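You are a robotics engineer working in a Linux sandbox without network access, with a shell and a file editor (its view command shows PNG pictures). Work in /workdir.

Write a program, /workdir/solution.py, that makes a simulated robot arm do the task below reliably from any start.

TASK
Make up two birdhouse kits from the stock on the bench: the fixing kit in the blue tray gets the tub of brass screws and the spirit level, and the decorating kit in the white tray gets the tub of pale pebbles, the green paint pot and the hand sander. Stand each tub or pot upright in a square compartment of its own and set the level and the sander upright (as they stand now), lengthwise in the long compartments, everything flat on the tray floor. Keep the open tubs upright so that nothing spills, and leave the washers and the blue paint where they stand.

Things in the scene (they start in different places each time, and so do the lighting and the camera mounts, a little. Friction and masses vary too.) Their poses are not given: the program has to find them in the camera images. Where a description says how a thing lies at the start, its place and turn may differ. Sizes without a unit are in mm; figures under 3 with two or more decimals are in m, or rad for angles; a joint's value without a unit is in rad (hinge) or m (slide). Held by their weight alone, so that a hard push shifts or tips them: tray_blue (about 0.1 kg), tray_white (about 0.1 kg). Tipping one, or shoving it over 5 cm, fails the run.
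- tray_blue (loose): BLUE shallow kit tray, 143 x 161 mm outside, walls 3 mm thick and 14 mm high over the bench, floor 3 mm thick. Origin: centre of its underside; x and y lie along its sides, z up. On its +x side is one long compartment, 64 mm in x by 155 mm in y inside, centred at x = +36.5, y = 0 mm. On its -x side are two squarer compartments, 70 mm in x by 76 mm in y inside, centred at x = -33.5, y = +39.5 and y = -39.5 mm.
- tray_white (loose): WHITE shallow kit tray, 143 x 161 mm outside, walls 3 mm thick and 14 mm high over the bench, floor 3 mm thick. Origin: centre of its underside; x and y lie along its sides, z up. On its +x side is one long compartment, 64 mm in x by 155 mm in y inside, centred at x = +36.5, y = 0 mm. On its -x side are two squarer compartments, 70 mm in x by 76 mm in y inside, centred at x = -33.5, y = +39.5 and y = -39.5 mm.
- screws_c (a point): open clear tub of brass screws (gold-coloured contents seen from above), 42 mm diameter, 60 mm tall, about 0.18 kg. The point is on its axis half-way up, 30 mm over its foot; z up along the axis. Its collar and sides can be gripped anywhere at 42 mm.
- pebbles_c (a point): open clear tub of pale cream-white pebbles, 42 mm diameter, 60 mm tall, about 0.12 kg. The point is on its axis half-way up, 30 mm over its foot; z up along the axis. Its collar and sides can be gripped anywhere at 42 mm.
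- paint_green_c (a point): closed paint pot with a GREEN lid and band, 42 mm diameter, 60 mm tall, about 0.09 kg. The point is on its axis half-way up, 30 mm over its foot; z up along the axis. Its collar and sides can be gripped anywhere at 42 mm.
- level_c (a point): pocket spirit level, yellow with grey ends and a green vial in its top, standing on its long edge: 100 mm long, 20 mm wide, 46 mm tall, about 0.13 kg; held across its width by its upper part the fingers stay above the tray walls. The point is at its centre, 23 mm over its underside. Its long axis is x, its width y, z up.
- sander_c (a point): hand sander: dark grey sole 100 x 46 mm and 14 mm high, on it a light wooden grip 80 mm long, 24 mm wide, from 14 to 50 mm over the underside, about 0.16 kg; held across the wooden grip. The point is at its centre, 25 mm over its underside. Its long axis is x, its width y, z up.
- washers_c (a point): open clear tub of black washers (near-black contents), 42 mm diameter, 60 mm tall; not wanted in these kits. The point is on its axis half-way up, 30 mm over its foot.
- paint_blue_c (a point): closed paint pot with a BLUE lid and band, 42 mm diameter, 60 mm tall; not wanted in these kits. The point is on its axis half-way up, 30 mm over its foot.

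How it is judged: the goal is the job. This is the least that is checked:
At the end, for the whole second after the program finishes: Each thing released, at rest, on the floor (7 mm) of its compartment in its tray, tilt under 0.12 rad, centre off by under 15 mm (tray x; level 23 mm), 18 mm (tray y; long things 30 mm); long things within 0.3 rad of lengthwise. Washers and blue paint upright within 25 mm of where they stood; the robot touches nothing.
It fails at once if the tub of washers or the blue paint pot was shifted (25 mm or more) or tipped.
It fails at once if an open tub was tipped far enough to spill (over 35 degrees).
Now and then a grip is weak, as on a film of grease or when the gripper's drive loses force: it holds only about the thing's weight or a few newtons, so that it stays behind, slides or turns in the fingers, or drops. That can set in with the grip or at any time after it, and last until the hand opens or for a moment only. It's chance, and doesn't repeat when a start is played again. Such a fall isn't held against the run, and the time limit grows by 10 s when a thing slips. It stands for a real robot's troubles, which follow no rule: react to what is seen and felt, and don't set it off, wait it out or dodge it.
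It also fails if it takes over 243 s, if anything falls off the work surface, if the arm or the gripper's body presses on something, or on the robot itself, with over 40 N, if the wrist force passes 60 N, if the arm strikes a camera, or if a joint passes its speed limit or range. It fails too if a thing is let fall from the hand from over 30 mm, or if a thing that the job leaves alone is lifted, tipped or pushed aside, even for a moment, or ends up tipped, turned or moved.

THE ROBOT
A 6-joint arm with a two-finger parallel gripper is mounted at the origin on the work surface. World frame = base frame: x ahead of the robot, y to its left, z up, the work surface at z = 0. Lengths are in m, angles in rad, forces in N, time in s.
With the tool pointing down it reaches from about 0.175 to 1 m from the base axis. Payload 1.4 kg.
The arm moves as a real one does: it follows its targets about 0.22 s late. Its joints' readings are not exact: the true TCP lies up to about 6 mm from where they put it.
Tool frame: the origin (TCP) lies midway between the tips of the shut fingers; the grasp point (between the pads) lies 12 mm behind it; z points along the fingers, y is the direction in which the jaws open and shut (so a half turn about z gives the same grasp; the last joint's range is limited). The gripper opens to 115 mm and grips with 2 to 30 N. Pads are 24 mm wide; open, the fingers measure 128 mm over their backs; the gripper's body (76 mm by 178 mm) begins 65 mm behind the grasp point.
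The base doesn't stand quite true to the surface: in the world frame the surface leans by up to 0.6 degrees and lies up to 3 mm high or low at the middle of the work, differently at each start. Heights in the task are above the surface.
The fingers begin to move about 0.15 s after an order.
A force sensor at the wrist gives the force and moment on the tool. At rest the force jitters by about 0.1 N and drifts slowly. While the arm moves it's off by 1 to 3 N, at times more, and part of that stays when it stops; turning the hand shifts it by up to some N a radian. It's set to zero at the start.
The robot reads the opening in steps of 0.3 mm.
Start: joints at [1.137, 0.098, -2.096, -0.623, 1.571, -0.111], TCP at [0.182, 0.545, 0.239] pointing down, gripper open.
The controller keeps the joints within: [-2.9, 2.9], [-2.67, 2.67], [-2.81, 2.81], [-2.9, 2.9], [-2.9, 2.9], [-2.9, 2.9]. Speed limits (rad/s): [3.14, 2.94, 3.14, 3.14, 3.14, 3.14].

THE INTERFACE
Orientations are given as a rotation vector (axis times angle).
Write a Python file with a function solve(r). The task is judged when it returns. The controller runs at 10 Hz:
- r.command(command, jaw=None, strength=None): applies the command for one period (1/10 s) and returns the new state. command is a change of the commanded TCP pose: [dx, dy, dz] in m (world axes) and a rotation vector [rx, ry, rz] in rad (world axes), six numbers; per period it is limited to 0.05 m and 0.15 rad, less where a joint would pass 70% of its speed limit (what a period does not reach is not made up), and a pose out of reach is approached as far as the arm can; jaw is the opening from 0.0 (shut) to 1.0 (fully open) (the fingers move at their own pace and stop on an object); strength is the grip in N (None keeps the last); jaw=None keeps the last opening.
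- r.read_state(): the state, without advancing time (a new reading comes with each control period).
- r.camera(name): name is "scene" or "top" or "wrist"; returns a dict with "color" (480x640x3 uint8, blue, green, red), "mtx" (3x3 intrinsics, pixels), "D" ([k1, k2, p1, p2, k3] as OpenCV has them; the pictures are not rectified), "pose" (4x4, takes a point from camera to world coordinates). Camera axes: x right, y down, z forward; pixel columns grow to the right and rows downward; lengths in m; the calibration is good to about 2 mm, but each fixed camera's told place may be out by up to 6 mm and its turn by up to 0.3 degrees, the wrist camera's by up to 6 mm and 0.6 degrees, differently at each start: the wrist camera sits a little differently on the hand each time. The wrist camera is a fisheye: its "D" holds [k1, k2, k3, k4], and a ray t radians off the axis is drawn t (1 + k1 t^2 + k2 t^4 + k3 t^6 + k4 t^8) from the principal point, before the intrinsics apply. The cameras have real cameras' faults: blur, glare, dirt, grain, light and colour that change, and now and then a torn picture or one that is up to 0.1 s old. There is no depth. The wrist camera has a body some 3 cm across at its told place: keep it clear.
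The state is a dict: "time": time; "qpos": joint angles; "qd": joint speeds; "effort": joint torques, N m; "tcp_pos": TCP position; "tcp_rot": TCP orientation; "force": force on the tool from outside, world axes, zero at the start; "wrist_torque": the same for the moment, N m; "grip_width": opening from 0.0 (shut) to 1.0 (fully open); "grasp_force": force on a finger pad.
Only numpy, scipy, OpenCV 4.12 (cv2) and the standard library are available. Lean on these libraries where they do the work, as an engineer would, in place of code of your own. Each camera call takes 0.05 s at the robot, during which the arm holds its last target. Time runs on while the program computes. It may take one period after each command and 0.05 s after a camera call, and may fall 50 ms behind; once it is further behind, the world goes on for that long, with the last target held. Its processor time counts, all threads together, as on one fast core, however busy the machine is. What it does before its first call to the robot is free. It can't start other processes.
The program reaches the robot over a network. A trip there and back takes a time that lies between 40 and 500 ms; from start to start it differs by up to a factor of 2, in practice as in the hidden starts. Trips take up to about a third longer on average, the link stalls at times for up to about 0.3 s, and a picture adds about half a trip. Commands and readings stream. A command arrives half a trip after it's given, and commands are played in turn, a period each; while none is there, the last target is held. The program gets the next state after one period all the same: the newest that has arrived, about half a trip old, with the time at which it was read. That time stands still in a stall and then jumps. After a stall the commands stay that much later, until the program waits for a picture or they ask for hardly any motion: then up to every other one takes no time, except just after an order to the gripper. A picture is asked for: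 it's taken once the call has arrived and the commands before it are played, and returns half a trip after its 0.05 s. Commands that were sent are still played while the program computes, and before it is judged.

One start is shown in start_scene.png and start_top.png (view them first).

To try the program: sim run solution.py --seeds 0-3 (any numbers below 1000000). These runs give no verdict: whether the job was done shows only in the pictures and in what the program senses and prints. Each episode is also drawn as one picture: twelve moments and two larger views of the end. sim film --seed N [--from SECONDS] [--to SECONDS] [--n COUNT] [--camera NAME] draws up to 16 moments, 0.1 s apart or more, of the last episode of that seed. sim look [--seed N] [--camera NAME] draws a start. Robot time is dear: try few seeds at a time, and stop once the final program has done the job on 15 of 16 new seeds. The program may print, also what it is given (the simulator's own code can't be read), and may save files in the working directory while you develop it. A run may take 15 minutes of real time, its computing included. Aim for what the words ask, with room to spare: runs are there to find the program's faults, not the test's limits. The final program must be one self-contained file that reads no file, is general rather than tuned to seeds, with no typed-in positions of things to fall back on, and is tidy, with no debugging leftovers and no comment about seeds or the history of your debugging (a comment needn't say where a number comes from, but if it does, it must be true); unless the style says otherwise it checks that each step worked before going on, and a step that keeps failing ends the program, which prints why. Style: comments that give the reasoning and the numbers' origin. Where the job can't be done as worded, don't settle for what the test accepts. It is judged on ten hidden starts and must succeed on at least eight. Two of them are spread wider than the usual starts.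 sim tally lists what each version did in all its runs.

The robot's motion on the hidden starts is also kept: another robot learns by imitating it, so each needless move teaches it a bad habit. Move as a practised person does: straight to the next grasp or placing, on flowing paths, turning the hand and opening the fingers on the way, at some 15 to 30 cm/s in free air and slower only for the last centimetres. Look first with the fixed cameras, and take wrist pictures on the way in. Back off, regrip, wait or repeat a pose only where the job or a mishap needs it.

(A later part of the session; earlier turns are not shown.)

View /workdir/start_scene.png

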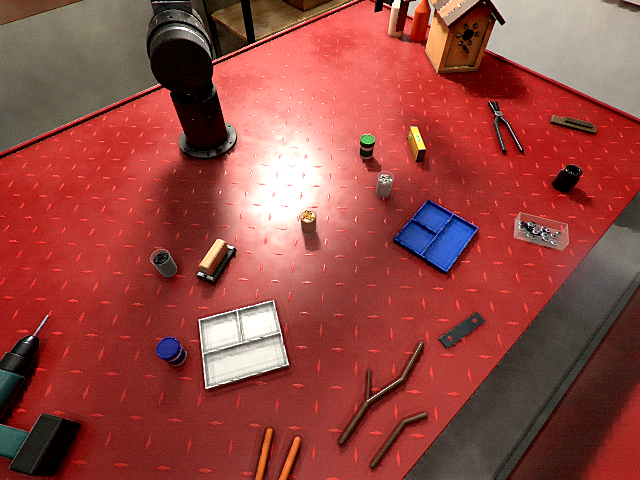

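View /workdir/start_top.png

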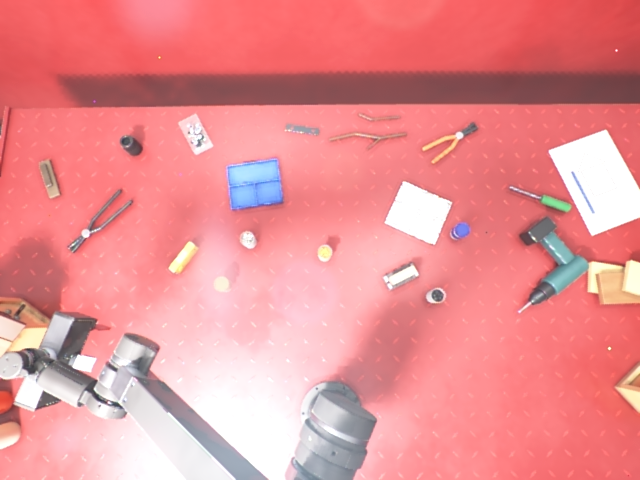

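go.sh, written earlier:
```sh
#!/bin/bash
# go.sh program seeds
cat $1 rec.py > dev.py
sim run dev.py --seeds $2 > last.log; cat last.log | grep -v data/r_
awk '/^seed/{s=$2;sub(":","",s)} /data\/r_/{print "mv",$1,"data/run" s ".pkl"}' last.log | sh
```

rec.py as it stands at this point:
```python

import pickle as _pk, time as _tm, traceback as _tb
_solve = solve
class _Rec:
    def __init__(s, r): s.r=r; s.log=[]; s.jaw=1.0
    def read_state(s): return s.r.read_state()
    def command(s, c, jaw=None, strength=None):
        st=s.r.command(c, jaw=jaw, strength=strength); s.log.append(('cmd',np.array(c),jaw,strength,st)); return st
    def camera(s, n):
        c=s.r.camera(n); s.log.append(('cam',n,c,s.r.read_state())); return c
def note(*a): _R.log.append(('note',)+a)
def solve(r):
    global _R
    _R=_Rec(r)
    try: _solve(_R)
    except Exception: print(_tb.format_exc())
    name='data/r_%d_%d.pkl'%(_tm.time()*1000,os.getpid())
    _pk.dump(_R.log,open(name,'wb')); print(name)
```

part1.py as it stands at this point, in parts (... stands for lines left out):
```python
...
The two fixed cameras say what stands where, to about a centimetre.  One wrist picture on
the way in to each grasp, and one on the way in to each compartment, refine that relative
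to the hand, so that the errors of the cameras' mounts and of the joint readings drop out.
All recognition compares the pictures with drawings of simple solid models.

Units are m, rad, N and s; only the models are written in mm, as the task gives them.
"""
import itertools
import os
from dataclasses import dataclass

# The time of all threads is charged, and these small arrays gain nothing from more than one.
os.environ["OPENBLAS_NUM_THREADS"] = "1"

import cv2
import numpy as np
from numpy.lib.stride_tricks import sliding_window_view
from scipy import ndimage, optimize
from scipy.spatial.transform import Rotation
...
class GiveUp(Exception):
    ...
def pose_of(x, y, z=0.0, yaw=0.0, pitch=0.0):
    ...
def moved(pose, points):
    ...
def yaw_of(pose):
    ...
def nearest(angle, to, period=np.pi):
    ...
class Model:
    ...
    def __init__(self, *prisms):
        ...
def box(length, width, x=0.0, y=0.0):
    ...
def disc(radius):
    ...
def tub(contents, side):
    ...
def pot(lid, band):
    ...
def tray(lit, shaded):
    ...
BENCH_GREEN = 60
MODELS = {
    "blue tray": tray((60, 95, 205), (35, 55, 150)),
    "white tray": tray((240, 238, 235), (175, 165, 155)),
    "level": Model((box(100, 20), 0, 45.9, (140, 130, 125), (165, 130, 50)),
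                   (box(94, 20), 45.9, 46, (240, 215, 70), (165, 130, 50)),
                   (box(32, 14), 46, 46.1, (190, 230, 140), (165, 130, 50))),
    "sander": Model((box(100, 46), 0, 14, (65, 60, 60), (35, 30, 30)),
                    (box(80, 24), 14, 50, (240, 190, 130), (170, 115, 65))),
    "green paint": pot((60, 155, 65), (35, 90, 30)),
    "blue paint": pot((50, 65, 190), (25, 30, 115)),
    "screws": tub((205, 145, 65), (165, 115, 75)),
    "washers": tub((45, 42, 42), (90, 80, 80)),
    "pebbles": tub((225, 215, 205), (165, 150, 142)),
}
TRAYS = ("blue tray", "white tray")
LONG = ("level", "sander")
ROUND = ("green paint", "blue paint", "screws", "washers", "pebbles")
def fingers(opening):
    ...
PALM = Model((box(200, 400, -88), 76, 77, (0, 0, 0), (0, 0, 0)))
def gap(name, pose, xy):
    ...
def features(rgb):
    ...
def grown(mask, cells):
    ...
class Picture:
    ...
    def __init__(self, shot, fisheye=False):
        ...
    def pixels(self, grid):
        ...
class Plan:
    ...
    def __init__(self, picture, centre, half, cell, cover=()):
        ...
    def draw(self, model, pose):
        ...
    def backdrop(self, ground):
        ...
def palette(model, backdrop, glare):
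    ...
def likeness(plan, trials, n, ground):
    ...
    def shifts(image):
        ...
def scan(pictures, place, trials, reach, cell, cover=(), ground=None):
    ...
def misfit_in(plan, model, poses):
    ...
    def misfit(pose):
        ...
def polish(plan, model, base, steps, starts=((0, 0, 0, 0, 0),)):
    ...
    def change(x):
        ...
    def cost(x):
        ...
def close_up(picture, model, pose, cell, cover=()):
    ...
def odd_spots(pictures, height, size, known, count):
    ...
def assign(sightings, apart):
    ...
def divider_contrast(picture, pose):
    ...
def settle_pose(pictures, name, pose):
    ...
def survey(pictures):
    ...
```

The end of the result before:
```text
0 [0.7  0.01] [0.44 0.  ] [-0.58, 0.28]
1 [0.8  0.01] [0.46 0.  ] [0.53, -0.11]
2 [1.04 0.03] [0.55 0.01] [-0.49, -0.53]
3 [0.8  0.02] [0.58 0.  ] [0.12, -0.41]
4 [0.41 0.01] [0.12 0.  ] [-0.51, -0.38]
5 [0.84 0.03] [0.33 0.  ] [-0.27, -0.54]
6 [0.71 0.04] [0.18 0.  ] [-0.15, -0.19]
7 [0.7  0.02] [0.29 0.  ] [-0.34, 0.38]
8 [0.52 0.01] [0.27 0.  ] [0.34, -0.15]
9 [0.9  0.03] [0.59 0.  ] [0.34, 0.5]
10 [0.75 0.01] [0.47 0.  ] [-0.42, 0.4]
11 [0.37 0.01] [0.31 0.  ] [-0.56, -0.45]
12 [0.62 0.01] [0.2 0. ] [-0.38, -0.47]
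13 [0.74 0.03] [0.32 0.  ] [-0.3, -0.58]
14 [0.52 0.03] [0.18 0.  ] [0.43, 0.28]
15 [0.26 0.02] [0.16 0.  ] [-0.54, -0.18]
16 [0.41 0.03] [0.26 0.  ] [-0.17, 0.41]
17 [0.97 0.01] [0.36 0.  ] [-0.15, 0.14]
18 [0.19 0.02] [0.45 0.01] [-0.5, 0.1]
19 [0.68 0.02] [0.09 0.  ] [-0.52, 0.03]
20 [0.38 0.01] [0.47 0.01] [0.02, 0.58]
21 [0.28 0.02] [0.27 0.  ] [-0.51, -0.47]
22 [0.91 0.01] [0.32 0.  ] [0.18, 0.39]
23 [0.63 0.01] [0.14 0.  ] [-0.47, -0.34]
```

```bash
cd /workdir; sed -i "/note('flip'/d" part1.py; cat > part2.py <<'E'


# ------------------------------------------------------------------------------ motion
# A hand pose is (x, y, z, yaw) of the TCP, the fingers pointing down and closing along
# the hand's y axis.

PERIOD = 0.1
FULL_OPENING = 0.115
TRAVEL_SPEED = 0.28   # peak speeds; turning stays well under the controller's 1.5 rad/s
RISE_SPEED = 0.17
TURN_SPEED = 1.2
RAMP = 4              # periods to reach full speed
SIDE_ROOM = 0.015     # kept beside things: the fixed cameras place them to about 10 mm
HEAD_ROOM = 0.013     # kept over things: TCP, bench height and lean add up to about 12 mm
SLIDE_ROOM = 0.025    # kept under a carried thing, which may slide down in the fingers
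BASE_ROOM = 0.28      # the TCP keeps this far from the robot's own foot when it can


def periods(distance, speed):
    return int(np.ceil(abs(distance) / (speed * PERIOD))) + RAMP if abs(distance) > 5e-4 else 0


def ease(n):
    """Progress after each of n periods, with smooth ramps at both ends."""
    k = np.arange(n) + 0.5
    speed = np.sin(np.pi / 2 * np.minimum(np.minimum(k, n - k) / min(RAMP, n / 2), 1)) ** 2
    return np.cumsum(speed) / speed.sum() if n else k


def sweep(start, end, bend):
    """(x, y, yaw) for each period of a level move that bows `bend` to its left."""
    chord = end[:2] - start[:2]
    length = np.linalg.norm(chord)
    left = np.array([-chord[1], chord[0]]) / (length + 1e-9)
    n = max(periods(np.hypot(length, 3 * bend), TRAVEL_SPEED),
            periods(end[3] - start[3], TURN_SPEED), 1)
    s = ease(n)[:, None]
    return np.hstack([start[:2] + s * chord + 4 * s * (1 - s) * bend * left,
                      start[3] + s * (end[3] - start[3])])


def finger_circles(opening):
    """The fingers seen from above, as circles (x, y, radius, underside, room below)."""
    return [(x, side * (opening / 2 + 0.004), 0.005, 0, HEAD_ROOM)
            for x in (-0.008, 0.008) for side in (-1, 1)]


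def load_circles(name, hang, room):
    """The same for a thing whose foot hangs `hang` below the TCP."""
    length, width = MODELS[name].half
    along = np.linspace(-1, 1, 7) * (length - 0.6 * width) if name in LONG else [0]
    return [(x, 0, width, -hang, room) for x in along]


def gaps(track, circles, name, pose):
    """Gap [step, circle] between the hand's circles and a thing, along (x, y, yaw) rows."""
    x, y, radius = np.array(circles)[:, :3].T
    cos, sin = np.cos(track[:, 2:]), np.sin(track[:, 2:])
    centres = track[:, None, :2] + np.dstack([cos * x - sin * y, sin * x + cos * y])
    return gap(name, pose, centres) - radius


def heights_needed(track, circles, things):
    """Lowest safe TCP height at each step of a track."""
    underside, room = np.array(circles)[:, 3:].T
    need = np.zeros(len(track))
    for name, pose in things.items():
        free = gaps(track, circles, name, pose)
        # A neighbour that is already close at either end only matters if it gets closer.
        allowed = np.clip(np.minimum(free[0], free[-1]) - 0.003, 0.004, SIDE_ROOM)
        over = pose[2, 3] + MODELS[name].height + room - underside
        need = np.maximum(need, np.where(free < allowed, over, 0).max(1))
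    return need


def route(start, end, circles, things, floor=0.0):
    """One flowing path from hand pose to hand pose, clear of `things`.

    It bows around tall things where that is cheaper than rising over them, which also
    keeps a load low and away from what it could fall on.  The rise, the level move and
    the descent overlap as far as the clearances allow.  Until it is at `floor`, the hand
    goes straight up.
    """
    start, end = np.array(start, float), np.array(end, float)
    far = np.linalg.norm(end[:2] - start[:2]) > 0.1
    options = []
    for bend in np.arange(-0.2, 0.21, 0.025) if far else [0]:
        track = np.vstack([start[[0, 1, 3]], sweep(start, end, bend)])
        need = np.maximum(heights_needed(track, circles, things), floor)
        # Straight up and straight down, at the two ends, need no clearance.
        for tip in (0, -1):
            need[np.linalg.norm((track - track[tip]) * [1, 1, 0.05], axis=1) < 0.002] = 0
        top = max(need.max(), start[2], end[2])
        radius = np.linalg.norm(track[:, :2], axis=1)
        crowding = max(min(BASE_ROOM, radius[0], radius[-1]) - radius.min(), 0)
        cost = len(track) * PERIOD + 2 * abs(bend) + 20 * top + 100 * crowding
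        options.append((cost, top, track, need))
    _, top, track, need = min(options, key=lambda option: option[0])

    n = len(track) - 1
    up, down = periods(top - start[2], RISE_SPEED), periods(top - end[2], RISE_SPEED)
    if need.max() <= end[2] and not up:
        down = max(down, n)
    for lead, trail in sorted(itertools.product(range(up + 1), range(down + 1)), key=sum):
        total = lead + n + trail
        if total < max(up + down - RAMP // 2, up, down):
            continue
        rise = np.r_[ease(up), np.ones(total - up)]
        fall = np.r_[np.zeros(total - down), ease(down)]
        z = start[2] + (top - start[2]) * rise + (end[2] - top) * fall
        index = np.clip(np.arange(1, total + 1) - lead, 0, n)
        if np.all(z >= need[index] - 0.001):
            break
    return np.insert(track[index], 2, z, axis=1)


class Arm:
    """The robot: follows paths of hand poses, and takes calibrated wrist pictures."""

    def __init__(self, robot):
        self.robot = robot
        self.state = robot.read_state()
        self.at = self.sensed()
        self.last_step = np.zeros(4)
        self.mount_errors = []
        shot = robot.camera("wrist")
        self.state = robot.read_state()
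        self.hand_in_camera = np.linalg.inv(shot["pose"]) @ self.frame()
        self.calibrated(shot, empty=True)

    def frame(self):
        """The hand's 4x4 pose as read: the tool frame, turned over so that z is up."""
        pose = pose_of(*self.state["tcp_pos"])
        pose[:3, :3] = Rotation.from_rotvec(self.state["tcp_rot"]).as_matrix() * [1, -1, -1]
        return pose

    def sensed(self):
        return np.append(self.state["tcp_pos"], yaw_of(self.frame()))

    def opening(self):
        return self.state["grip_width"] * FULL_OPENING

    def step(self, pose, opening=None):
        self.last_step = pose - self.at
        self.at = np.array(pose)
        jaw = None if opening is None else opening / FULL_OPENING
        self.state = self.robot.command([*self.last_step[:3], 0, 0, self.last_step[3]],
                                        jaw=jaw, strength=GRIP_FORCE)

    def follow(self, path, stop=lambda: False):
        """Play a path; returns False, part of the way along, as soon as `stop()` holds."""
        for pose in path:
            self.step(pose)
            if stop():
                return False
        return True

    def brake(self):
        """Bring a move that was cut short to rest without a jerk."""
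        speed = self.last_step
        for share in (0.6, 0.2):
            self.step(self.at + share * speed)

    def wait_for(self, condition, limit):
        """Hold still until `condition()`, for at most `limit` seconds; says if it came."""
        for _ in range(round(limit / PERIOD)):
            if condition():
                return True
            self.step(self.at)
        return condition()

    def look(self, empty):
        """A wrist picture, the hand's pose in it, and the parts of the hand that block it."""
        # The arm trails its targets by 0.22 s, and a picture may be 0.1 s old.
        for _ in range(2):
            self.step(self.at)
        shot = self.robot.camera("wrist")
        self.state = self.robot.read_state()
        if np.abs(self.state["qd"]).max() < 0.02:
            # Commands are only changes, so re-anchor them to the reading whenever at rest.
            yaw = self.at[3]
            self.at = self.sensed()
            self.at[3] = nearest(self.at[3], yaw, 2 * np.pi)
        return self.calibrated(shot, empty)

    def calibrated(self, shot, empty):
        """Correct the camera's told place by where it shows the fingers.

        Every picture of the empty hand measures the error again; the median of them all
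        shrugs off one in which clutter behind the fingers misled the fit.
        """
        picture = Picture(shot, fisheye=True)
        hand = picture.pose @ self.hand_in_camera
        tips = fingers(self.opening())
        if empty:
            plan = Plan(picture, moved(hand, [0, 0, 0.01]), self.opening() / 2 + 0.035, 0.0008,
                        [(PALM, hand)])
            offsets = np.arange(-0.008, 0.0081, 0.002)
            starts = [(x, y, 0, 0, 0) for x in offsets for y in offsets]
            self.mount_errors.append(polish(plan, tips, hand, [0.002, 0.002, 0, 0, 0], starts)[:3])
            note('mount', self.mount_errors[-1] * 1e3)
        picture.pose[:3, 3] -= hand[:3, :3] @ np.median(self.mount_errors, 0)
        return picture, hand, [(tips, hand), (PALM, hand)]


# --------------------------------------------------------------------------------- job

@dataclass(frozen=True)
class Item:
    tray: str
    width: float   # across the jaws
    hang: float    # fingertips over its foot: the pads hold it above its centre of mass,
    #                and the tips stay 12 mm or more over tray walls and the sander's sole


ITEMS = {
    "level": Item("blue tray", 0.020, 0.024),
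    "screws": Item("blue tray", 0.042, 0.027),
    "sander": Item("white tray", 0.024, 0.027),
    "pebbles": Item("white tray", 0.042, 0.027),
    "green paint": Item("white tray", 0.042, 0.027),
}
LONG_SLOT = (0.0365, 0.0)
SQUARE_SLOTS = ((-0.0335, 0.0395), (-0.0335, -0.0395))
TRAY_FLOOR = 0.003
GRIP_FORCE = 15.0     # eight times the heaviest thing's weight
LOOK_HEIGHT = 0.092   # TCP height for the picture before a grasp: 30 mm over the tallest thing
CARRY_HEIGHT = 0.045  # of a load's foot for the picture before it is set down
MATCH = 0.35          # likeness below which a thing is not taken to be there
ATTEMPTS = 4


def wrist_turn(xy, yaw):
    """Hand yaw relative to the arm's heading; the last joint takes it up to 2.9 rad."""
    return yaw - np.arctan2(xy[1], xy[0])


class Job:
    """What stands where, and the steps that move one thing into its compartment."""

    def __init__(self, robot):
        self.robot = robot
        self.arm = Arm(robot)
        self.things = self.take_stock()
        self.order, self.slots = self.choose_order()
        self.touches = []

    def fixed_pictures(self):
        return [Picture(self.robot.camera(name)) for name in ("scene", "top")]

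    def take_stock(self):
        """Survey the bench, again if a torn or dazzled picture leaves a thing in doubt."""
        for needed in (0.4, 0.3, 0.2):
            found = survey(self.fixed_pictures())
            worst = min(found, key=lambda name: found[name][0])
            note('survey', found)
            if found[worst][0] > needed:
                return {name: pose for name, (_, pose) in found.items()}
        raise GiveUp(f"the fixed cameras do not show the {worst}")

    def choose_order(self):
        """The order and the square compartments that make for the least travel.

        A load that would have to pass a tall thing on its straight way counts 0.1 m extra.
        """
        @functools.cache
        def spot(name, slot):
            """Where a thing stands: in `slot` of its tray, or (None) in the stock."""
            if slot is None:
                return self.things[name]
            return self.things[ITEMS[name].tray] @ pose_of(*slot, TRAY_FLOOR, np.pi / 2)

        @functools.cache
        def in_the_way(name, slot, other, other_slot):
            line = np.linspace(spot(name, None)[:2, 3], spot(name, slot)[:2, 3], 30)
            return gap(other, spot(other, other_slot), line).min() < 0.021 + SIDE_ROOM / 2

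        def travel(order, slots):
            here, total = self.arm.at[:2], 0
            standing = dict.fromkeys(LONG + ROUND)
            for name in order:
                source, target = spot(name, None)[:2, 3], spot(name, slots[name])[:2, 3]
                total += math.dist(here, source) + math.dist(source, target)
                total += sum(0.1 * in_the_way(name, slots[name], *other)
                             for other in standing.items() if other[0] != name)
                here, standing[name] = target, slots[name]
            return total

        layouts = [{"level": LONG_SLOT, "sander": LONG_SLOT, "screws": screws,
                    "pebbles": pebbles, "green paint": paint}
                   for screws in SQUARE_SLOTS for pebbles, paint in itertools.permutations(SQUARE_SLOTS)]
        return min(itertools.product(itertools.permutations(ITEMS), layouts),
                   key=lambda choice: travel(*choice))

    def others(self, name):
        return {other: pose for other, pose in self.things.items() if other != name}

    def slot_pose(self, name):
        """Where the thing belongs; x runs along the long compartment."""
        return self.things[ITEMS[name].tray] @ pose_of(*self.slots[name], TRAY_FLOOR, np.pi / 2)

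    def in_place(self, name):
        """Is it clear of its compartment's walls, to the 3 mm that the cameras resolve?"""
        slot, pose = self.slot_pose(name), self.things[name]
        room = (0.0775, 0.032) if name in LONG else (0.038, 0.035)
        outline = moved(np.linalg.inv(slot) @ pose, MODELS[name].points)[:, :2]
        return np.all(np.abs(outline) < np.add(room, 0.003))

    # -- seeing

    def sight(self, name, view, reach, turn, cover=()):
        """Find a thing near where it was last known; returns its score and refined pose."""
        picture, _, hand_parts = view
        model, known = MODELS[name], self.things[name]
        tray = next((t for t in TRAYS if t != name and gap(t, self.things[t], known[:2, 3]) == 0), None)
        ground = tray and (MODELS[tray], self.things[tray])
        cover = [*hand_parts, *cover] + [(MODELS[other], pose) for other, pose in self.others(name).items()
                                         if other not in TRAYS and math.dist(pose[:2, 3], known[:2, 3]) < 0.2]
        turns = [0] if name in ROUND else np.linspace(-turn, turn, 7 if turn < 1 else 19)
        score, pose = scan([picture], np.append(known[:2, 3], TRAY_FLOOR if tray else 0),
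                           [(name, yaw_of(known) + t) for t in turns], reach,
                           max(0.003 if name in TRAYS else 0.002, reach / 18), cover, ground)[name]
        plan = close_up(picture, model, pose, 0.0012 if name in TRAYS else 0.001, cover)
        pose = pose @ pose_of(*polish(plan, model, pose, [0.002, 0.002, 0, 0.03 * (name not in ROUND), 0]))
        note('sight', name, score, pose, known, picture, cover)
        return score, pose

    def held_pose(self, name, view):
        """Where the load is in the hand's frame; it may have slid down or swung."""
        picture, hand, hand_parts = view
        model, pads = MODELS[name], ITEMS[name].hang + 0.012
        base = hand @ pose_of(0, 0, -ITEMS[name].hang)
        plan = close_up(picture, model, base, 0.001, hand_parts)
        # It can only slide along the pads and swing about them.
        slips = [(-(pads + slide) * np.sin(swing), 0, pads - (pads + slide) * np.cos(swing), 0, swing)
                 for slide in np.arange(0, 0.026, 0.005) for swing in np.arange(-0.6, 0.61, 0.15)]
        firm = base @ pose_of(*polish(plan, model, base, [0.002, 0.0015, 0, 0, 0]))
        slipped = base @ pose_of(*polish(plan, model, base, [0.002, 0.0015, 0.002, 0, 0.04], slips))
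        misfit = misfit_in(plan, model, [firm, slipped])
        gain = misfit(firm) - misfit(slipped)
        note('held', name, gain, np.linalg.inv(base) @ firm, np.linalg.inv(base) @ slipped, picture, base, hand_parts)
        # With more freedom the slipped pose always fits a little better.
        return np.linalg.inv(hand) @ (slipped if gain > 1.5 else firm)

    # -- choosing the grip

    def place_yaw(self, name, grasp_yaw):
        """The hand's yaw over the compartment that takes the least turning."""
        slot = self.slot_pose(name)
        if name in LONG:
            yaws = nearest(yaw_of(slot), 0) + np.pi * np.arange(-1, 2)
        else:
            # Any yaw will do for a round thing; these keep the tray in the camera's view.
            yaws = nearest(yaw_of(slot) - np.pi / 2, 0) + np.linspace(-0.9, 0.9, 19)
        return min((yaw for yaw in yaws if abs(wrist_turn(slot[:2, 3], yaw)) < 2.6),
                   key=lambda yaw: abs(yaw - grasp_yaw))

    def choose_grip(self, name):
        """(yaw, opening) that keeps the fingers off the neighbours with the least turning."""
        pose, width = self.things[name], ITEMS[name].width
        if name in LONG:
            yaws = nearest(yaw_of(pose), 0) + np.pi * np.arange(-1, 2)
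        else:
            yaws = self.arm.at[3] + np.radians(range(-180, 181, 10))

        def cost(grip):
            yaw, opening = grip
            track = np.array([[*pose[:2, 3], yaw]])
            free = min(gaps(track, finger_circles(opening), *other).min()
                       for other in self.others(name).items() if other[0] not in TRAYS)
            turning = abs(yaw - self.arm.at[3]) + abs(self.place_yaw(name, yaw) - yaw)
            return (turning + 0.3 * abs(wrist_turn(pose[:2, 3], yaw))
                    + 200 * max(0.022 - free, 0) - 100 * opening)

        return min(((yaw, width + spare) for yaw in yaws for spare in (0.030, 0.020)
                    if abs(wrist_turn(pose[:2, 3], yaw)) < 2.6), key=cost)

    # -- steps

    def hover(self, xy, yaw, opening, height=LOOK_HEIGHT):
        """Take the empty hand over a place, setting the fingers once they are clear."""
        arm = self.arm
        for pose in route(arm.at, [*xy, height, yaw], finger_circles(arm.opening()), self.things):
            arm.step(pose, opening if pose[2] > LOOK_HEIGHT - 0.01 else None)
        arm.wait_for(lambda: abs(arm.opening() - opening) < 0.004, 1.5)

    def approach(self, name):
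        """Go over the thing and pin it down in a wrist picture; returns the finger opening."""
        yaw, opening = self.choose_grip(name)
        self.hover(self.things[name][:2, 3], yaw, opening)
        for reach in (0.022, 0.04):
            score, pose = self.sight(name, self.arm.look(empty=True), reach, 0.21)
            if score > MATCH:
                self.things[name] = pose
                return opening
        return None

    def search(self, name):
        """Find a thing that got away, from above the place where it was last held."""
        for height, reach in ((0.12, 0.06), (0.2, 0.14)):
            self.hover(self.things[name][:2, 3], self.arm.at[3], 0.09, height)
            score, pose = self.sight(name, self.arm.look(empty=True), reach, np.pi / 2)
            if score > MATCH + 0.1:
                self.things[name] = pose
                return
        raise GiveUp(f"the {name} is not standing anywhere near where it was lost")

    def holds(self, name):
        return abs(self.arm.opening() - ITEMS[name].width) < 0.005

    def grasp(self, name):
        """Go down over the thing and close; says if the fingers stopped at its width."""
        arm, pose = self.arm, self.things[name]
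        yaw = nearest(yaw_of(pose), arm.at[3]) if name in LONG else arm.at[3]
        path = route(arm.at, [*pose[:2, 3], pose[2, 3] + ITEMS[name].hang, yaw],
                     finger_circles(arm.opening()), self.things)
        arm.follow(path[:-1])
        # The fingers start 0.15 s after the order, about when the arm comes to rest.
        arm.step(path[-1], opening=0)
        arm.wait_for(lambda: arm.state["grasp_force"] > 0.5 and self.holds(name)
                     or arm.opening() < ITEMS[name].width - 0.005, 1.5)
        return self.holds(name)

    def carry(self, name):
        """Lift the thing and bring it over its compartment; False if it is lost on the way."""
        arm, item = self.arm, ITEMS[name]
        end = [*self.slot_pose(name)[:2, 3], CARRY_HEIGHT + item.hang, self.place_yaw(name, arm.at[3])]
        circles = finger_circles(item.width) + load_circles(name, item.hang, SLIDE_ROOM)
        # Should the thing stay behind, the fingers must be off it before they move sideways.
        floor = self.things[name][2, 3] + MODELS[name].height + 0.002
        trail = [arm.sensed()]

        def lost():
            trail.append(arm.sensed())
            return not self.holds(name)

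        if arm.follow(route(arm.at, end, circles, self.others(name), floor), lost):
            self.things[name] = self.slot_pose(name)
            return True
        arm.brake()
        x, y, _, yaw = trail[-2]
        self.things[name] = pose_of(x, y, 0, yaw)
        return False

    def floor_step(self, source, target):
        """How much higher the bench is at `target` than at `source`, by the touches so far.

        The bench is a plane with a slope of up to 0.01; the ridge of 0.15 m is a touch's
        error (1 mm) over a usual slope (0.007).
        """
        runs = np.vstack([0.15 * np.eye(2), *[run for run, _ in self.touches]])
        rises = np.r_[0, 0, [rise for _, rise in self.touches]]
        return np.linalg.lstsq(runs, rises)[0] @ (target - source)

    def lower(self, path, expected):
        """Descend along `path`, then creep until the load touches; returns that height.

        Returns None if nothing is felt by 12 mm under the `expected` height.
        """
        arm = self.arm
        unloaded = arm.state["force"][2]

        def pressing(force):
            return arm.state["force"][2] - unloaded > force

        # The sensor is off by up to 3 N while the arm moves fast, and by less in a creep.
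        if arm.follow(path, lambda: pressing(5)):
            for _ in range(40):
                height = arm.state["tcp_pos"][2]
                if pressing(2.5) or height < expected - 0.012:
                    break
                # Readings come late and the arm is stiff (measured: about 4 N/mm), so the
                # target never leads the reading by more than 4 mm.
                arm.step(arm.at - [0, 0, np.clip(arm.at[2] - height + 0.004, 0, 0.0012), 0])
        return arm.state["tcp_pos"][2] if pressing(2.5) else None

    def set_down(self, name, source):
        """Aim by a wrist picture, lower and let go; says if it was felt to land as expected."""
        arm, item = self.arm, ITEMS[name]
        for last_try in (False, False, True):
            view = arm.look(empty=False)
            if not self.holds(name):
                return False
            held = self.held_pose(name, view)
            self.things[name] = view[1] @ held
            score, tray = self.sight(item.tray, view, 0.021, 0.12)
            if score < MATCH and not last_try:
                continue
            if score >= MATCH:
                self.things[item.tray] = tray
            slot = self.slot_pose(name)
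            yaw = nearest(yaw_of(slot), arm.at[3]) if name in LONG else arm.at[3]
            xy = slot[:2, 3] - moved(pose_of(0, 0, 0, yaw), held[:3, 3])[:2]
            hang = -moved(held, MODELS[name].points)[:, 2].min()
            level = TRAY_FLOOR + hang
            expected = level + self.floor_step(source[:2, 3], slot[:2, 3])
            slipped = hang > item.hang + 0.001
            circles = finger_circles(item.width) + load_circles(name, hang, 0.005)
            hover = arm.at
            touch = self.lower(route(hover, [*xy, expected + (0.006 if slipped else 0.001), yaw],
                                     circles, self.others(name)), expected)
            note('touch', name, touch, expected, level)
            self.things[name] = slot
            if not self.holds(name):
                return False
            # A wall stands 11 mm over the floor: a touch that early may be on one.
            landed = touch is not None and touch < expected + 0.008
            if touch is None or landed or last_try:
                break
            arm.follow(route(arm.at, hover, circles, self.others(name)))
        if landed and not slipped:
            self.touches.append((slot[:2, 3] - source[:2, 3], touch - level))
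        if touch is not None:
            arm.step(np.array([*arm.at[:2], touch, arm.at[3]]), item.width + 0.02)
        return landed and not slipped

    def let_go(self, name):
        opening = max(ITEMS[name].width, self.arm.opening()) + 0.02
        self.arm.step(self.arm.at, opening)
        if not self.arm.wait_for(lambda: self.arm.opening() > opening - 0.016, 2):
            raise GiveUp("the fingers do not open")

    def deliver(self, name, known=True):
        """Get one thing into its compartment; `known` says if its pose can be trusted."""
        for _ in range(ATTEMPTS):
            if not known:
                self.search(name)
                if self.in_place(name):
                    return
            known = False
            if not self.approach(name):
                print(f"the {name} is not where it was expected")
                continue
            source = self.things[name]
            if not self.grasp(name):
                print(f"the fingers missed the {name}")
            elif not self.carry(name):
                print(f"the {name} slipped out of the hand")
            elif self.set_down(name, source):
                self.let_go(name)
                return
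            else:
                print(f"the {name} was not felt to land cleanly")
            self.let_go(name)
        self.search(name)
        if not self.in_place(name):
            raise GiveUp(f"the {name} is not in its compartment after {ATTEMPTS} attempts")

    def withdraw(self):
        self.hover(self.arm.at[:2], self.arm.at[3], self.arm.opening(), 0.14)

    def doubtful(self):
        """The kit's things that no camera shows standing in their compartments."""
        views = [self.arm.look(empty=True)] + [(p, None, []) for p in self.fixed_pictures()]
        doubts = []
        for name in self.order:
            tray = ITEMS[name].tray
            scores = [scan([picture], self.slot_pose(name)[:3, 3], [(name, yaw_of(self.slot_pose(name)))],
                           0.018, 0.002, cover, (MODELS[tray], self.things[tray]))[name][0]
                      for picture, _, cover in views]
            note('audit', name, scores)
            if max(scores) < MATCH:
                doubts.append(name)
        return doubts


def solve(r):
    try:
        job = Job(r)
        for name in job.order:
            job.deliver(name)
        job.withdraw()
        for name in job.doubtful():
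            print(f"the {name} does not show in its compartment: taking a closer look")
            job.deliver(name, known=False)
            job.withdraw()
        print("both kits are made up")
    except GiveUp as reason:
        print(f"stopped: {reason}")
E
sed -i 's/^import itertools/import functools\nimport itertools\nimport math/' part1.py
python3 - <<'E'
s=open('part2.py').read()
s=s.replace('''        if touch is not None:
            arm.step(np.array([*arm.at[:2], touch, arm.at[3]]), item.width + 0.02)
''','''        if touch is not None:
            # Take the push back, or the hand would spring down as the fingers open.
            arm.step(np.array([*arm.at[:2], touch, arm.at[3]]))
''')
s=s.replace("opening = max(ITEMS[name].width, self.arm.opening()) + 0.02","opening = min(max(ITEMS[name].width, self.arm.opening()) + 0.02, FULL_OPENING)")
open('part2.py','w').write(s)
s=open('rec.py').read()
s=s.replace("def note(*a): _R.log.append(('note',)+a)",'''def _plain(x):
    if isinstance(x,(Picture,Model)): return (type(x).__name__,dict(x.__dict__))
    if isinstance(x,(list,tuple)): return [_plain(y) for y in x]
    return x
def note(*a):
    _R.log.append(('note',)+tuple(_plain(a)))
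    t=_R.r.read_state()['time']; f=lambda v:np.round(np.array(v,float),2)
    if a[0]=='mount': pass
    elif a[0]=='survey': print('survey',f([v[0] for v in a[1].values()]))
    elif a[0]=='sight': print('%.1f sight'%t,a[1],'%.2f'%a[2],np.round((a[3]-a[4])[:2,3]*1e3,1),'%.2f'%nearest(yaw_of(a[3])-yaw_of(a[4]),0))
    elif a[0]=='held': print('     held gain %.2f'%a[2],np.round(a[3][:2,3]*1e3,1),np.round(a[4][:3,3]*1e3,1),'%.2f'%a[4][0,2])
    elif a[0]=='touch': print('     touch-exp',None if a[2] is None else '%.1f'%(1e3*(a[2]-a[3])),'exp-level %.1f'%(1e3*(a[3]-a[4])))
    elif a[0]=='audit': print('audit',a[1],f(a[2]))
    else: print(*a)''')
s=s.replace("    name='data","    print('mount',np.round([e[2][:2] for e in _R.log if e[0]=='note' and e[1]=='mount'],1).tolist())\n    name='data")
open('rec.py','w').write(s)
E
cat part1.py part2.py > work.py; ./go.sh work.py 4-5
```

```text
seed 4: ran (49.35 s, 1.53 s of it while the program computed)
  peaks (forces smoothed over 0.04 s; joint_speed as a share of its limit): {'wrist_N': 8.13, 'joint_speed': 0.38}
  printed:
    survey [0.87 0.85 0.79 0.72 0.46 0.77 0.74 0.78 0.51]
    4.1 sight level 0.83 [ 5.8 -4. ] 0.02
         held gain 2.03 [-0.6  0.5] [ 35.6   0.1 -13.1] -0.58
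    8.7 sight blue tray 0.57 [ 4.  -2.5] 0.00
         touch-exp None exp-level 0.0
    the level was not felt to land cleanly
    14.7 sight level 0.59 [-15.2 -30.1] 0.00
    16.0 sight level 0.62 [-0.   0.5] -0.00
         held gain 1.37 [2.4 0.2] [-16.1   0.3   5. ] 0.44
    19.0 sight blue tray 0.65 [-0.2 -0.4] -0.00
         touch-exp 0.5 exp-level 0.0
    23.8 sight screws 0.79 [ 1.5 -2. ] 0.00
         held gain 1.66 [-2.  1.] [-5.4  0.5 -8.3] 0.06
    27.6 sight blue tray 0.74 [-7.3  2.4] 0.01
         touch-exp -9.8 exp-level -0.1
    the screws was not felt to land cleanly
    33.2 sight screws 0.76 [6.4 1.1] 0.00
    35.4 sight sander 0.81 [4.9 0.6] -0.03
         held gain 3.07 [ 0.4 -1. ] [33.  -0.6 -9.9] -0.54
    39.0 sight white tray 0.75 [7.4 1. ] 0.00
         touch-exp None exp-level -0.1
    the sander was not felt to land cleanly
    46.4 sight sander 0.33 [14.  27.6] 0.01
    47.9 sight sander 0.34 [12.8 23.8] 0.02
    stopped: the sander is not standing anywhere near where it was lost
    mount [[3.4, -0.2], [2.6, -0.5], [3.4, -1.2], [2.4, -1.5], [2.9, -1.0], [3.6, -1.0], [5.2, -0.6], [3.9, -0.5], [3.3, -1.2]]
seed 5: ran (57.68 s, 1.47 s of it while the program computed)
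  peaks (forces smoothed over 0.04 s; joint_speed as a share of its limit): {'wrist_N': 15.44, 'joint_speed': 0.47}
  printed:
    survey [0.77 0.64 0.5  0.62 0.71 0.78 0.73 0.76 0.63]
    4.0 sight green paint 0.77 [1.7 0.7] 0.00
         held gain 0.32 [-0.8  3.8] [-3.5  2.9 -2.7] 0.04
    8.1 sight white tray 0.76 [-2.9  4.8] -0.00
         touch-exp -2.8 exp-level 0.0
    13.5 sight level 0.78 [-0.9  0.1] -0.05
         held gain 0.10 [-0.4  0.3] [-1.1  0.4 -3.3] -0.00
    18.7 sight blue tray 0.66 [3.8 1.9] 0.00
         touch-exp -0.9 exp-level -3.0
    23.4 sight screws 0.67 [2.9 5.3] 0.00
         held gain 3.19 [-0.9  0.9] [ -3.2   0.7 -11.8] 0.06
    27.0 sight blue tray 0.66 [-5.2 -0.9] -0.01
         touch-exp -9.8 exp-level 0.7
    the screws was not felt to land cleanly
    32.8 sight screws 0.75 [6.3 3. ] 0.00
    35.1 sight sander 0.75 [-1.5  3.3] 0.00
         held gain 1.71 [ 0.8 -0.5] [  0.    0.2 -19.6] -0.03
    39.1 sight white tray 0.67 [ 1.3 -1.7] 0.00
         touch-exp None exp-level -0.1
    the sander was not felt to land cleanly
    46.1 sight sander 0.61 [ 0.2 -0.3] 0.03
    47.9 sight pebbles 0.67 [-1.4  0.2] 0.00
         held gain 0.80 [-1.2 -1.6] [-4.9 -0.7 -8.9] 0.07
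    51.0 sight white tray 0.72 [-1.2 -0.9] -0.01
         touch-exp 1.1 exp-level -0.7
    audit green paint [0.4  0.23 0.21]
    audit level [0.45 0.76 0.55]
    audit screws [0.56 0.76 0.74]
    audit sander [0.64 0.56 0.03]
    audit pebbles [0.21 0.49 0.03]
    both kits are made up
    mount [[5.6, -1.9], [5.9, -2.2], [5.6, -2.3], [5.6, -2.5], [5.4, -1.7], [4.7, -2.2], [5.3, -2.0], [6.4, -2.1], [5.6, -2.2]]
seed 4 drawn, picture: /workdir/pics/film_28_4.png
seed 5 drawn, picture: /workdir/pics/film_28_5.png
2 run
```

```bash
cd /workdir; cat > tools.py <<'E'
from part1 import *
import pickle
def un(x):
    if isinstance(x,(list,tuple)):
        if len(x)==2 and isinstance(x[0],str) and x[0] in('Picture','Model'):
            o=object.__new__(globals()[x[0]]);o.__dict__=x[1];return o
        return [un(y) for y in x]
    return x
def notes(seed,kind): return [un(list(e[2:])) for e in pickle.load(open(f'data/run{seed}.pkl','rb')) if e[0]=='note' and e[1]==kind]
def show(plan,items,size=380,dim=True):
    im=cv2.resize(np.clip(plan.rgb[...,::-1]*(170/np.percentile(plan.rgb,90)),0,255).astype('uint8'),None,fx=3,fy=3,interpolation=cv2.INTER_CUBIC)
    if dim:
        u=cv2.resize(np.uint8(~plan.seen),None,fx=3,fy=3,interpolation=0)>0; im[u]=im[u]*.7
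    for (m,p),c in zip(items,[(255,255,0),(255,0,255)]):
        l=cv2.resize(plan.draw(m,p),None,fx=3,fy=3,interpolation=0)
        e=(l!=np.roll(l,1,0))|(l!=np.roll(l,1,1)); im[e]=c
    return cv2.resize(im,(size,size),interpolation=cv2.INTER_AREA)
def sheet(ims,path,n=5):
    ims=list(ims)
    while len(ims)%n: ims.append(ims[0]*0)
    cv2.imwrite(path,np.vstack([np.hstack(ims[i:i+n]) for i in range(0,len(ims),n)]))
E
cat > t6.py <<'E'
from tools import *
import sys
ims=[]
for s in sys.argv[1:]:
    for name,gain,firm,sl,pic,base,cover in notes(s,'held'):
        M=MODELS[name];ims.append(show(close_up(pic,M,base,.001,cover),[(M,base@firm),(M,base@sl)]))
    for name,score,pose,known,pic,cover in notes(s,'sight'):
        if 'tray' in name:
            M=MODELS[name];ims.append(show(close_up(pic,M,pose,.0012,cover),[(M,pose)]))
sheet(ims,'pics/z.png')
E
python3 t6.py 4 5
```

View /workdir/pics/z.png

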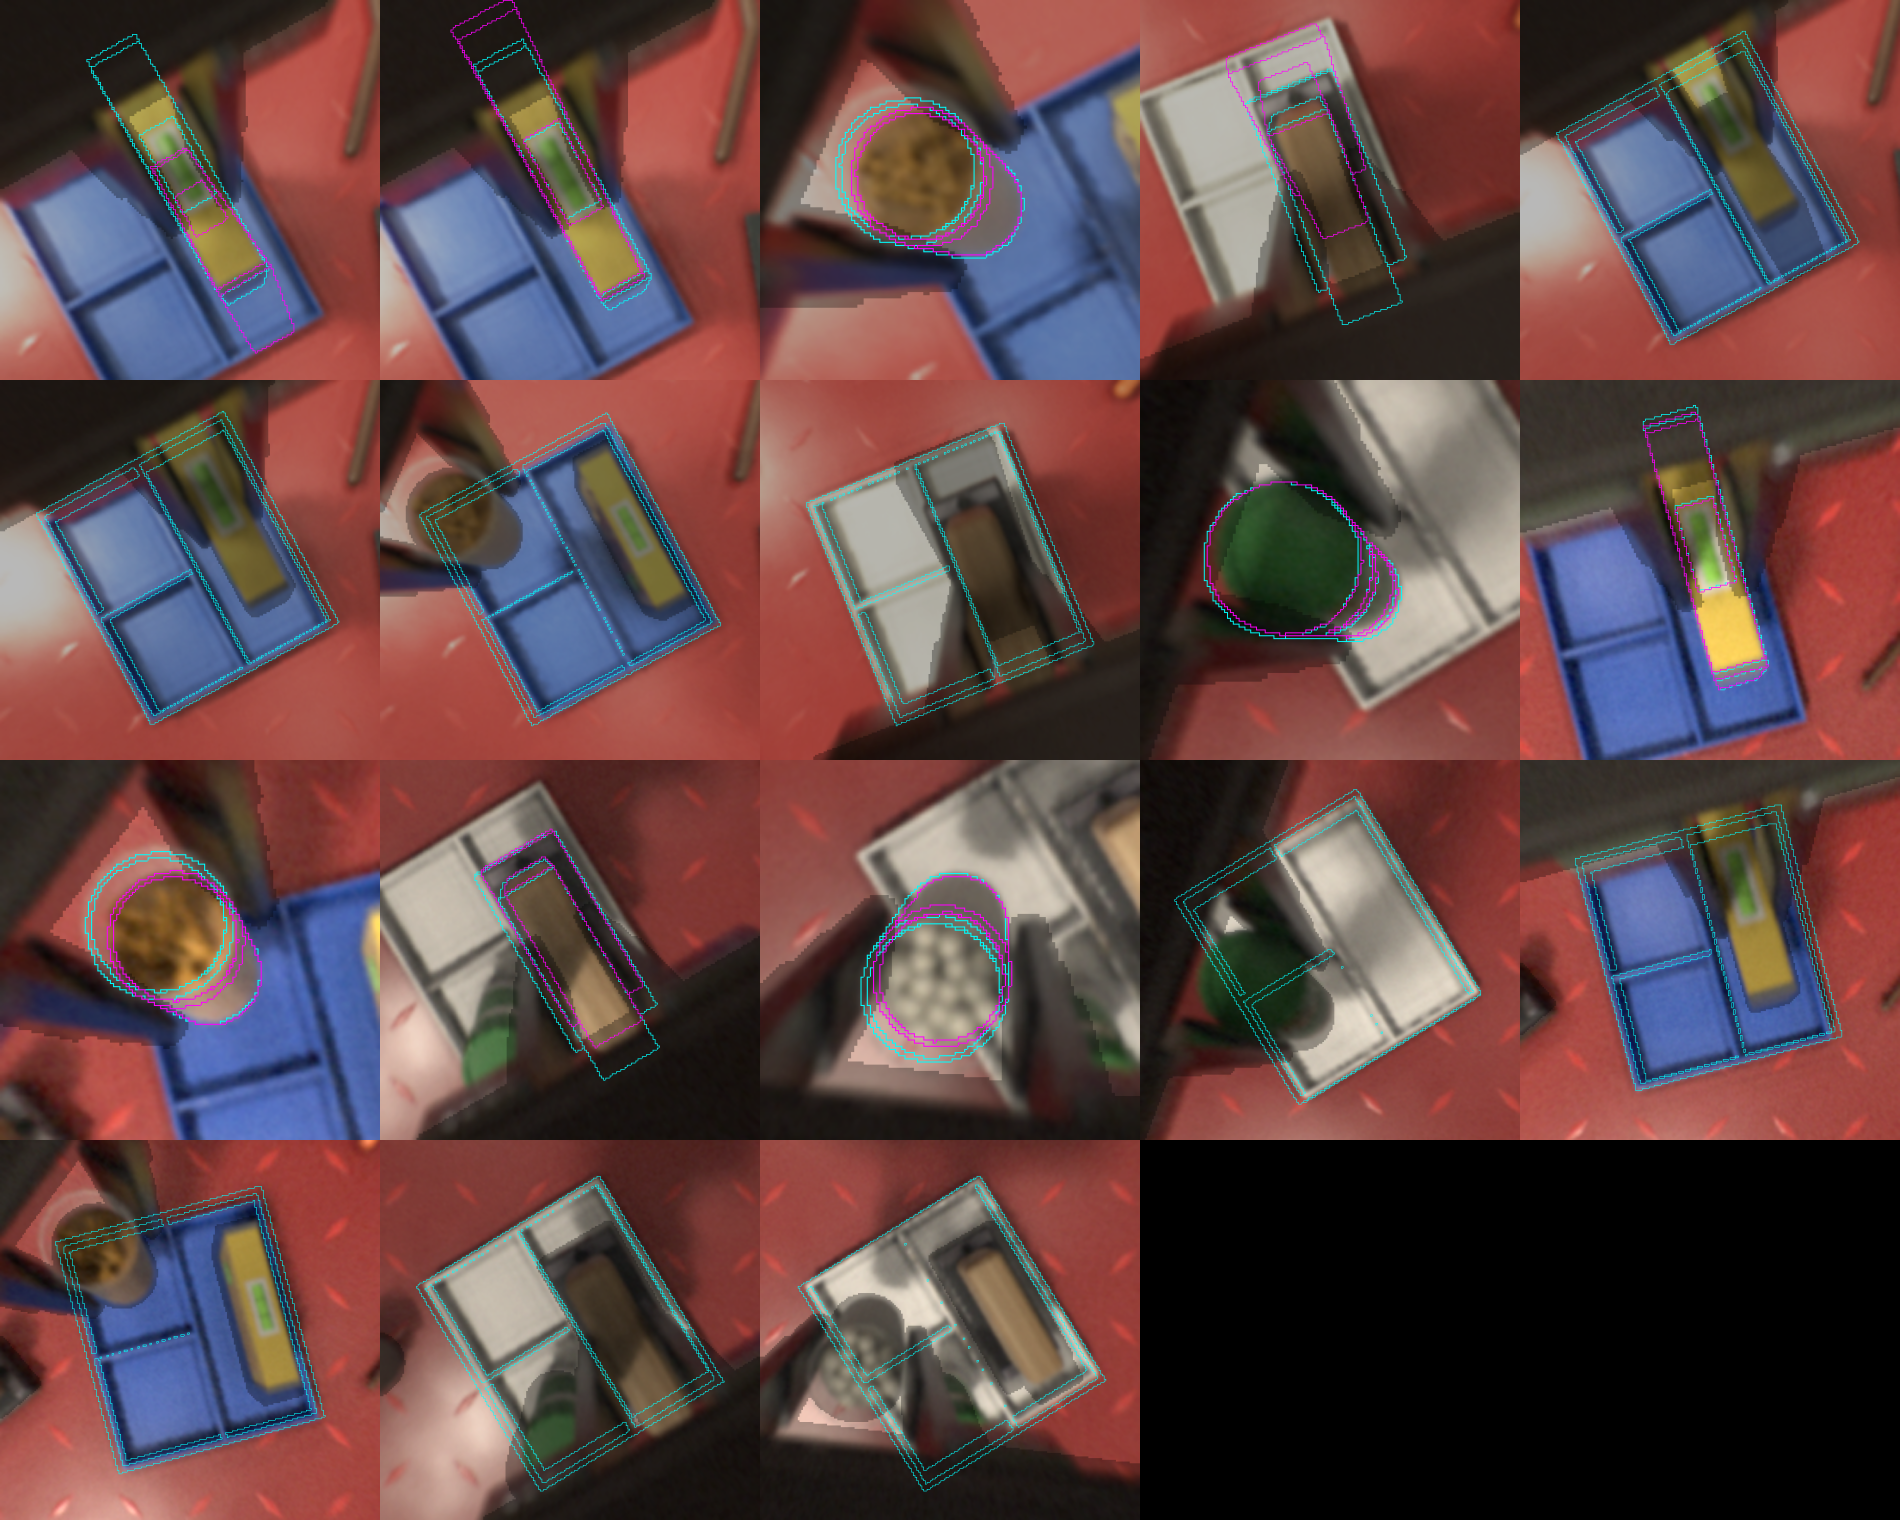

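```bash
cd /workdir; cat > t7.py <<'E'
from tools import *
np.set_printoptions(precision=2,suppress=True,linewidth=170)
def tool(s):
    T=np.eye(4);T[:3,:3]=Rotation.from_rotvec(s['tcp_rot']).as_matrix()@np.diag([1,-1,-1]);T[:3,3]=s['tcp_pos'];return T
H=[(n,p,b,c) for s in (4,5) for n,g,f,sl,p,b,c in notes(s,'held')]
for seed,off in ((2,[-.003,-.0016,0]),(3,[.001,-.001,0])):
    L=pickle.load(open(f'data/run{seed}.pkl','rb'))
    for i,e in enumerate(L):
        if e[0]=='cam' and e[1]=='wrist' and L[i-1][1]=='place':
            p=Picture(e[2],True);T=tool(e[3]);p.pose[:3,3]-=T[:3,:3]@off
            H.append((L[i-1][2],p,T@pose_of(0,0,-.027),[(fingers(e[3]['grip_width']*.115),T),(PALM,T)]))
pickle.dump(H,open('data/held.pkl','wb'))
for name in ('screws','pebbles'):
  c=MODELS[name].colours
  for r in (18.5,19.5,20.5):
   for ri in (16,17.5):
    row=[]
    for h in (38,41,44,47,50):
        M=Model((disc(r),0,h,tuple(c[0]),tuple(c[0])),(disc(ri),h,h+1,tuple(c[-1]),tuple(c[0])));t=0;xs=[]
        for n,p,b,cv in H:
            if n==name:
                pl=close_up(p,MODELS[name],b,.001,cv);d=polish(pl,M,b,[.002,.0015,0,0,0]);xs.append(d[0]*1e3)
                import part1
                big=Model((disc(22),0,52,(0,0,0),(0,0,0)))
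                pl.seen&=grown(pl.draw(MODELS[name],b),6)
                t+=misfit_in(pl,M,[b@pose_of(x,y) for x in(-.008,.008) for y in(-.008,.008)])(b@pose_of(*d))
        row.append('%.1f(%.1f)'%(t,np.mean(xs)))
    print(name,r,ri,row)
E
python3 t7.py
python3 - <<'E'
from tools import *
np.set_printoptions(precision=1,suppress=True,linewidth=170)
for s in (4,5):
  for name,score,pose,known,pic,cover in notes(s,'sight'):
    if 'tray' in name:
        M=MODELS[name];pl=close_up(pic,M,pose,.0012,cover);r=[]
        for z in np.arange(-.012,.0121,.004):
            b=pose@pose_of(0,0,z);b[:2,3]+=(pic.pose[:2,3]-b[:2,3])*z/.22
            d=polish(pl,M,b,[.002,.002,0,.02,0]);r.append(misfit_in(pl,M,[pose])(b@pose_of(*d)))
        print(s,name,pose[:2,3]*1e3,'handyaw %.2f'%yaw_of(cover[0][1]),np.array(r)-min(r))
E
```

```text
screws 18.5 16 ['-275.0(-0.3)', '-277.2(-0.2)', '-277.5(0.5)', '-274.5(1.1)', '-270.7(2.5)']
screws 18.5 17.5 ['-272.7(-0.3)', '-274.1(0.2)', '-273.0(0.7)', '-269.8(0.9)', '-267.4(0.7)']
screws 19.5 16 ['-276.4(-1.1)', '-276.8(-0.7)', '-274.7(-0.2)', '-271.3(0.7)', '-267.2(-0.9)']
screws 19.5 17.5 ['-275.0(-1.0)', '-274.5(-0.7)', '-271.3(0.2)', '-268.2(-0.1)', '-266.6(-0.9)']
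screws 20.5 16 ['-275.4(-2.1)', '-274.1(-1.7)', '-271.6(-1.0)', '-268.4(0.1)', '-266.4(-1.2)']
screws 20.5 17.5 ['-274.7(-1.9)', '-272.6(-1.4)', '-269.3(-0.9)', '-267.6(-2.2)', '-265.9(-1.6)']
pebbles 18.5 16 ['-220.9(-3.4)', '-221.8(-2.1)', '-222.6(-0.8)', '-222.6(0.4)', '-221.8(1.5)']
pebbles 18.5 17.5 ['-220.1(-2.9)', '-221.2(-1.7)', '-221.8(-0.5)', '-221.3(0.9)', '-220.2(2.0)']
pebbles 19.5 16 ['-221.6(-2.9)', '-222.0(-1.7)', '-222.1(-0.9)', '-221.6(-0.2)', '-220.8(1.3)']
pebbles 19.5 17.5 ['-221.8(-3.0)', '-222.5(-1.7)', '-222.1(-0.3)', '-221.2(0.8)', '-220.5(1.9)']
pebbles 20.5 16 ['-221.7(-2.4)', '-221.5(-1.4)', '-221.1(-1.6)', '-220.7(-0.7)', '-219.8(0.5)']
pebbles 20.5 17.5 ['-222.0(-2.8)', '-222.0(-1.8)', '-221.3(-0.7)', '-220.4(0.1)', '-219.8(1.6)']
4 blue tray [702.5  63.2] handyaw 1.05 [ 4.6  0.   9.7 15.1 16.7 18.1 19.9]
4 blue tray [702.3  62.8] handyaw 1.07 [ 4.9  0.   6.5 13.  14.9 15.  16.1]
4 blue tray [695.1  65.2] handyaw 0.40 [ 4.6  0.  10.3 16.3 15.5 20.6 30. ]
4 white tray [ 620.1 -202.2] handyaw -1.94 [ 7.3  0.4  0.   8.5  8.7 10.7 15.8]
5 white tray [633.4 116.6] handyaw 0.36 [6.6 0.  0.4 4.1 7.3 5.8 8. ]
5 blue tray [ 660.9 -163. ] handyaw 1.30 [ 0.   1.3  8.   7.3  9.9 11.8 12.1]
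5 blue tray [ 655.7 -164. ] handyaw 0.64 [ 0.   3.   8.7 15.1 18.  17.2 30.1]
5 white tray [634.6 115. ] handyaw -2.10 [0.6 0.  2.4 4.8 6.  5.6 6.7]
5 white tray [633.4 114.1] handyaw -1.45 [7.1 2.9 0.  2.8 6.6 7.3 5.3]
```

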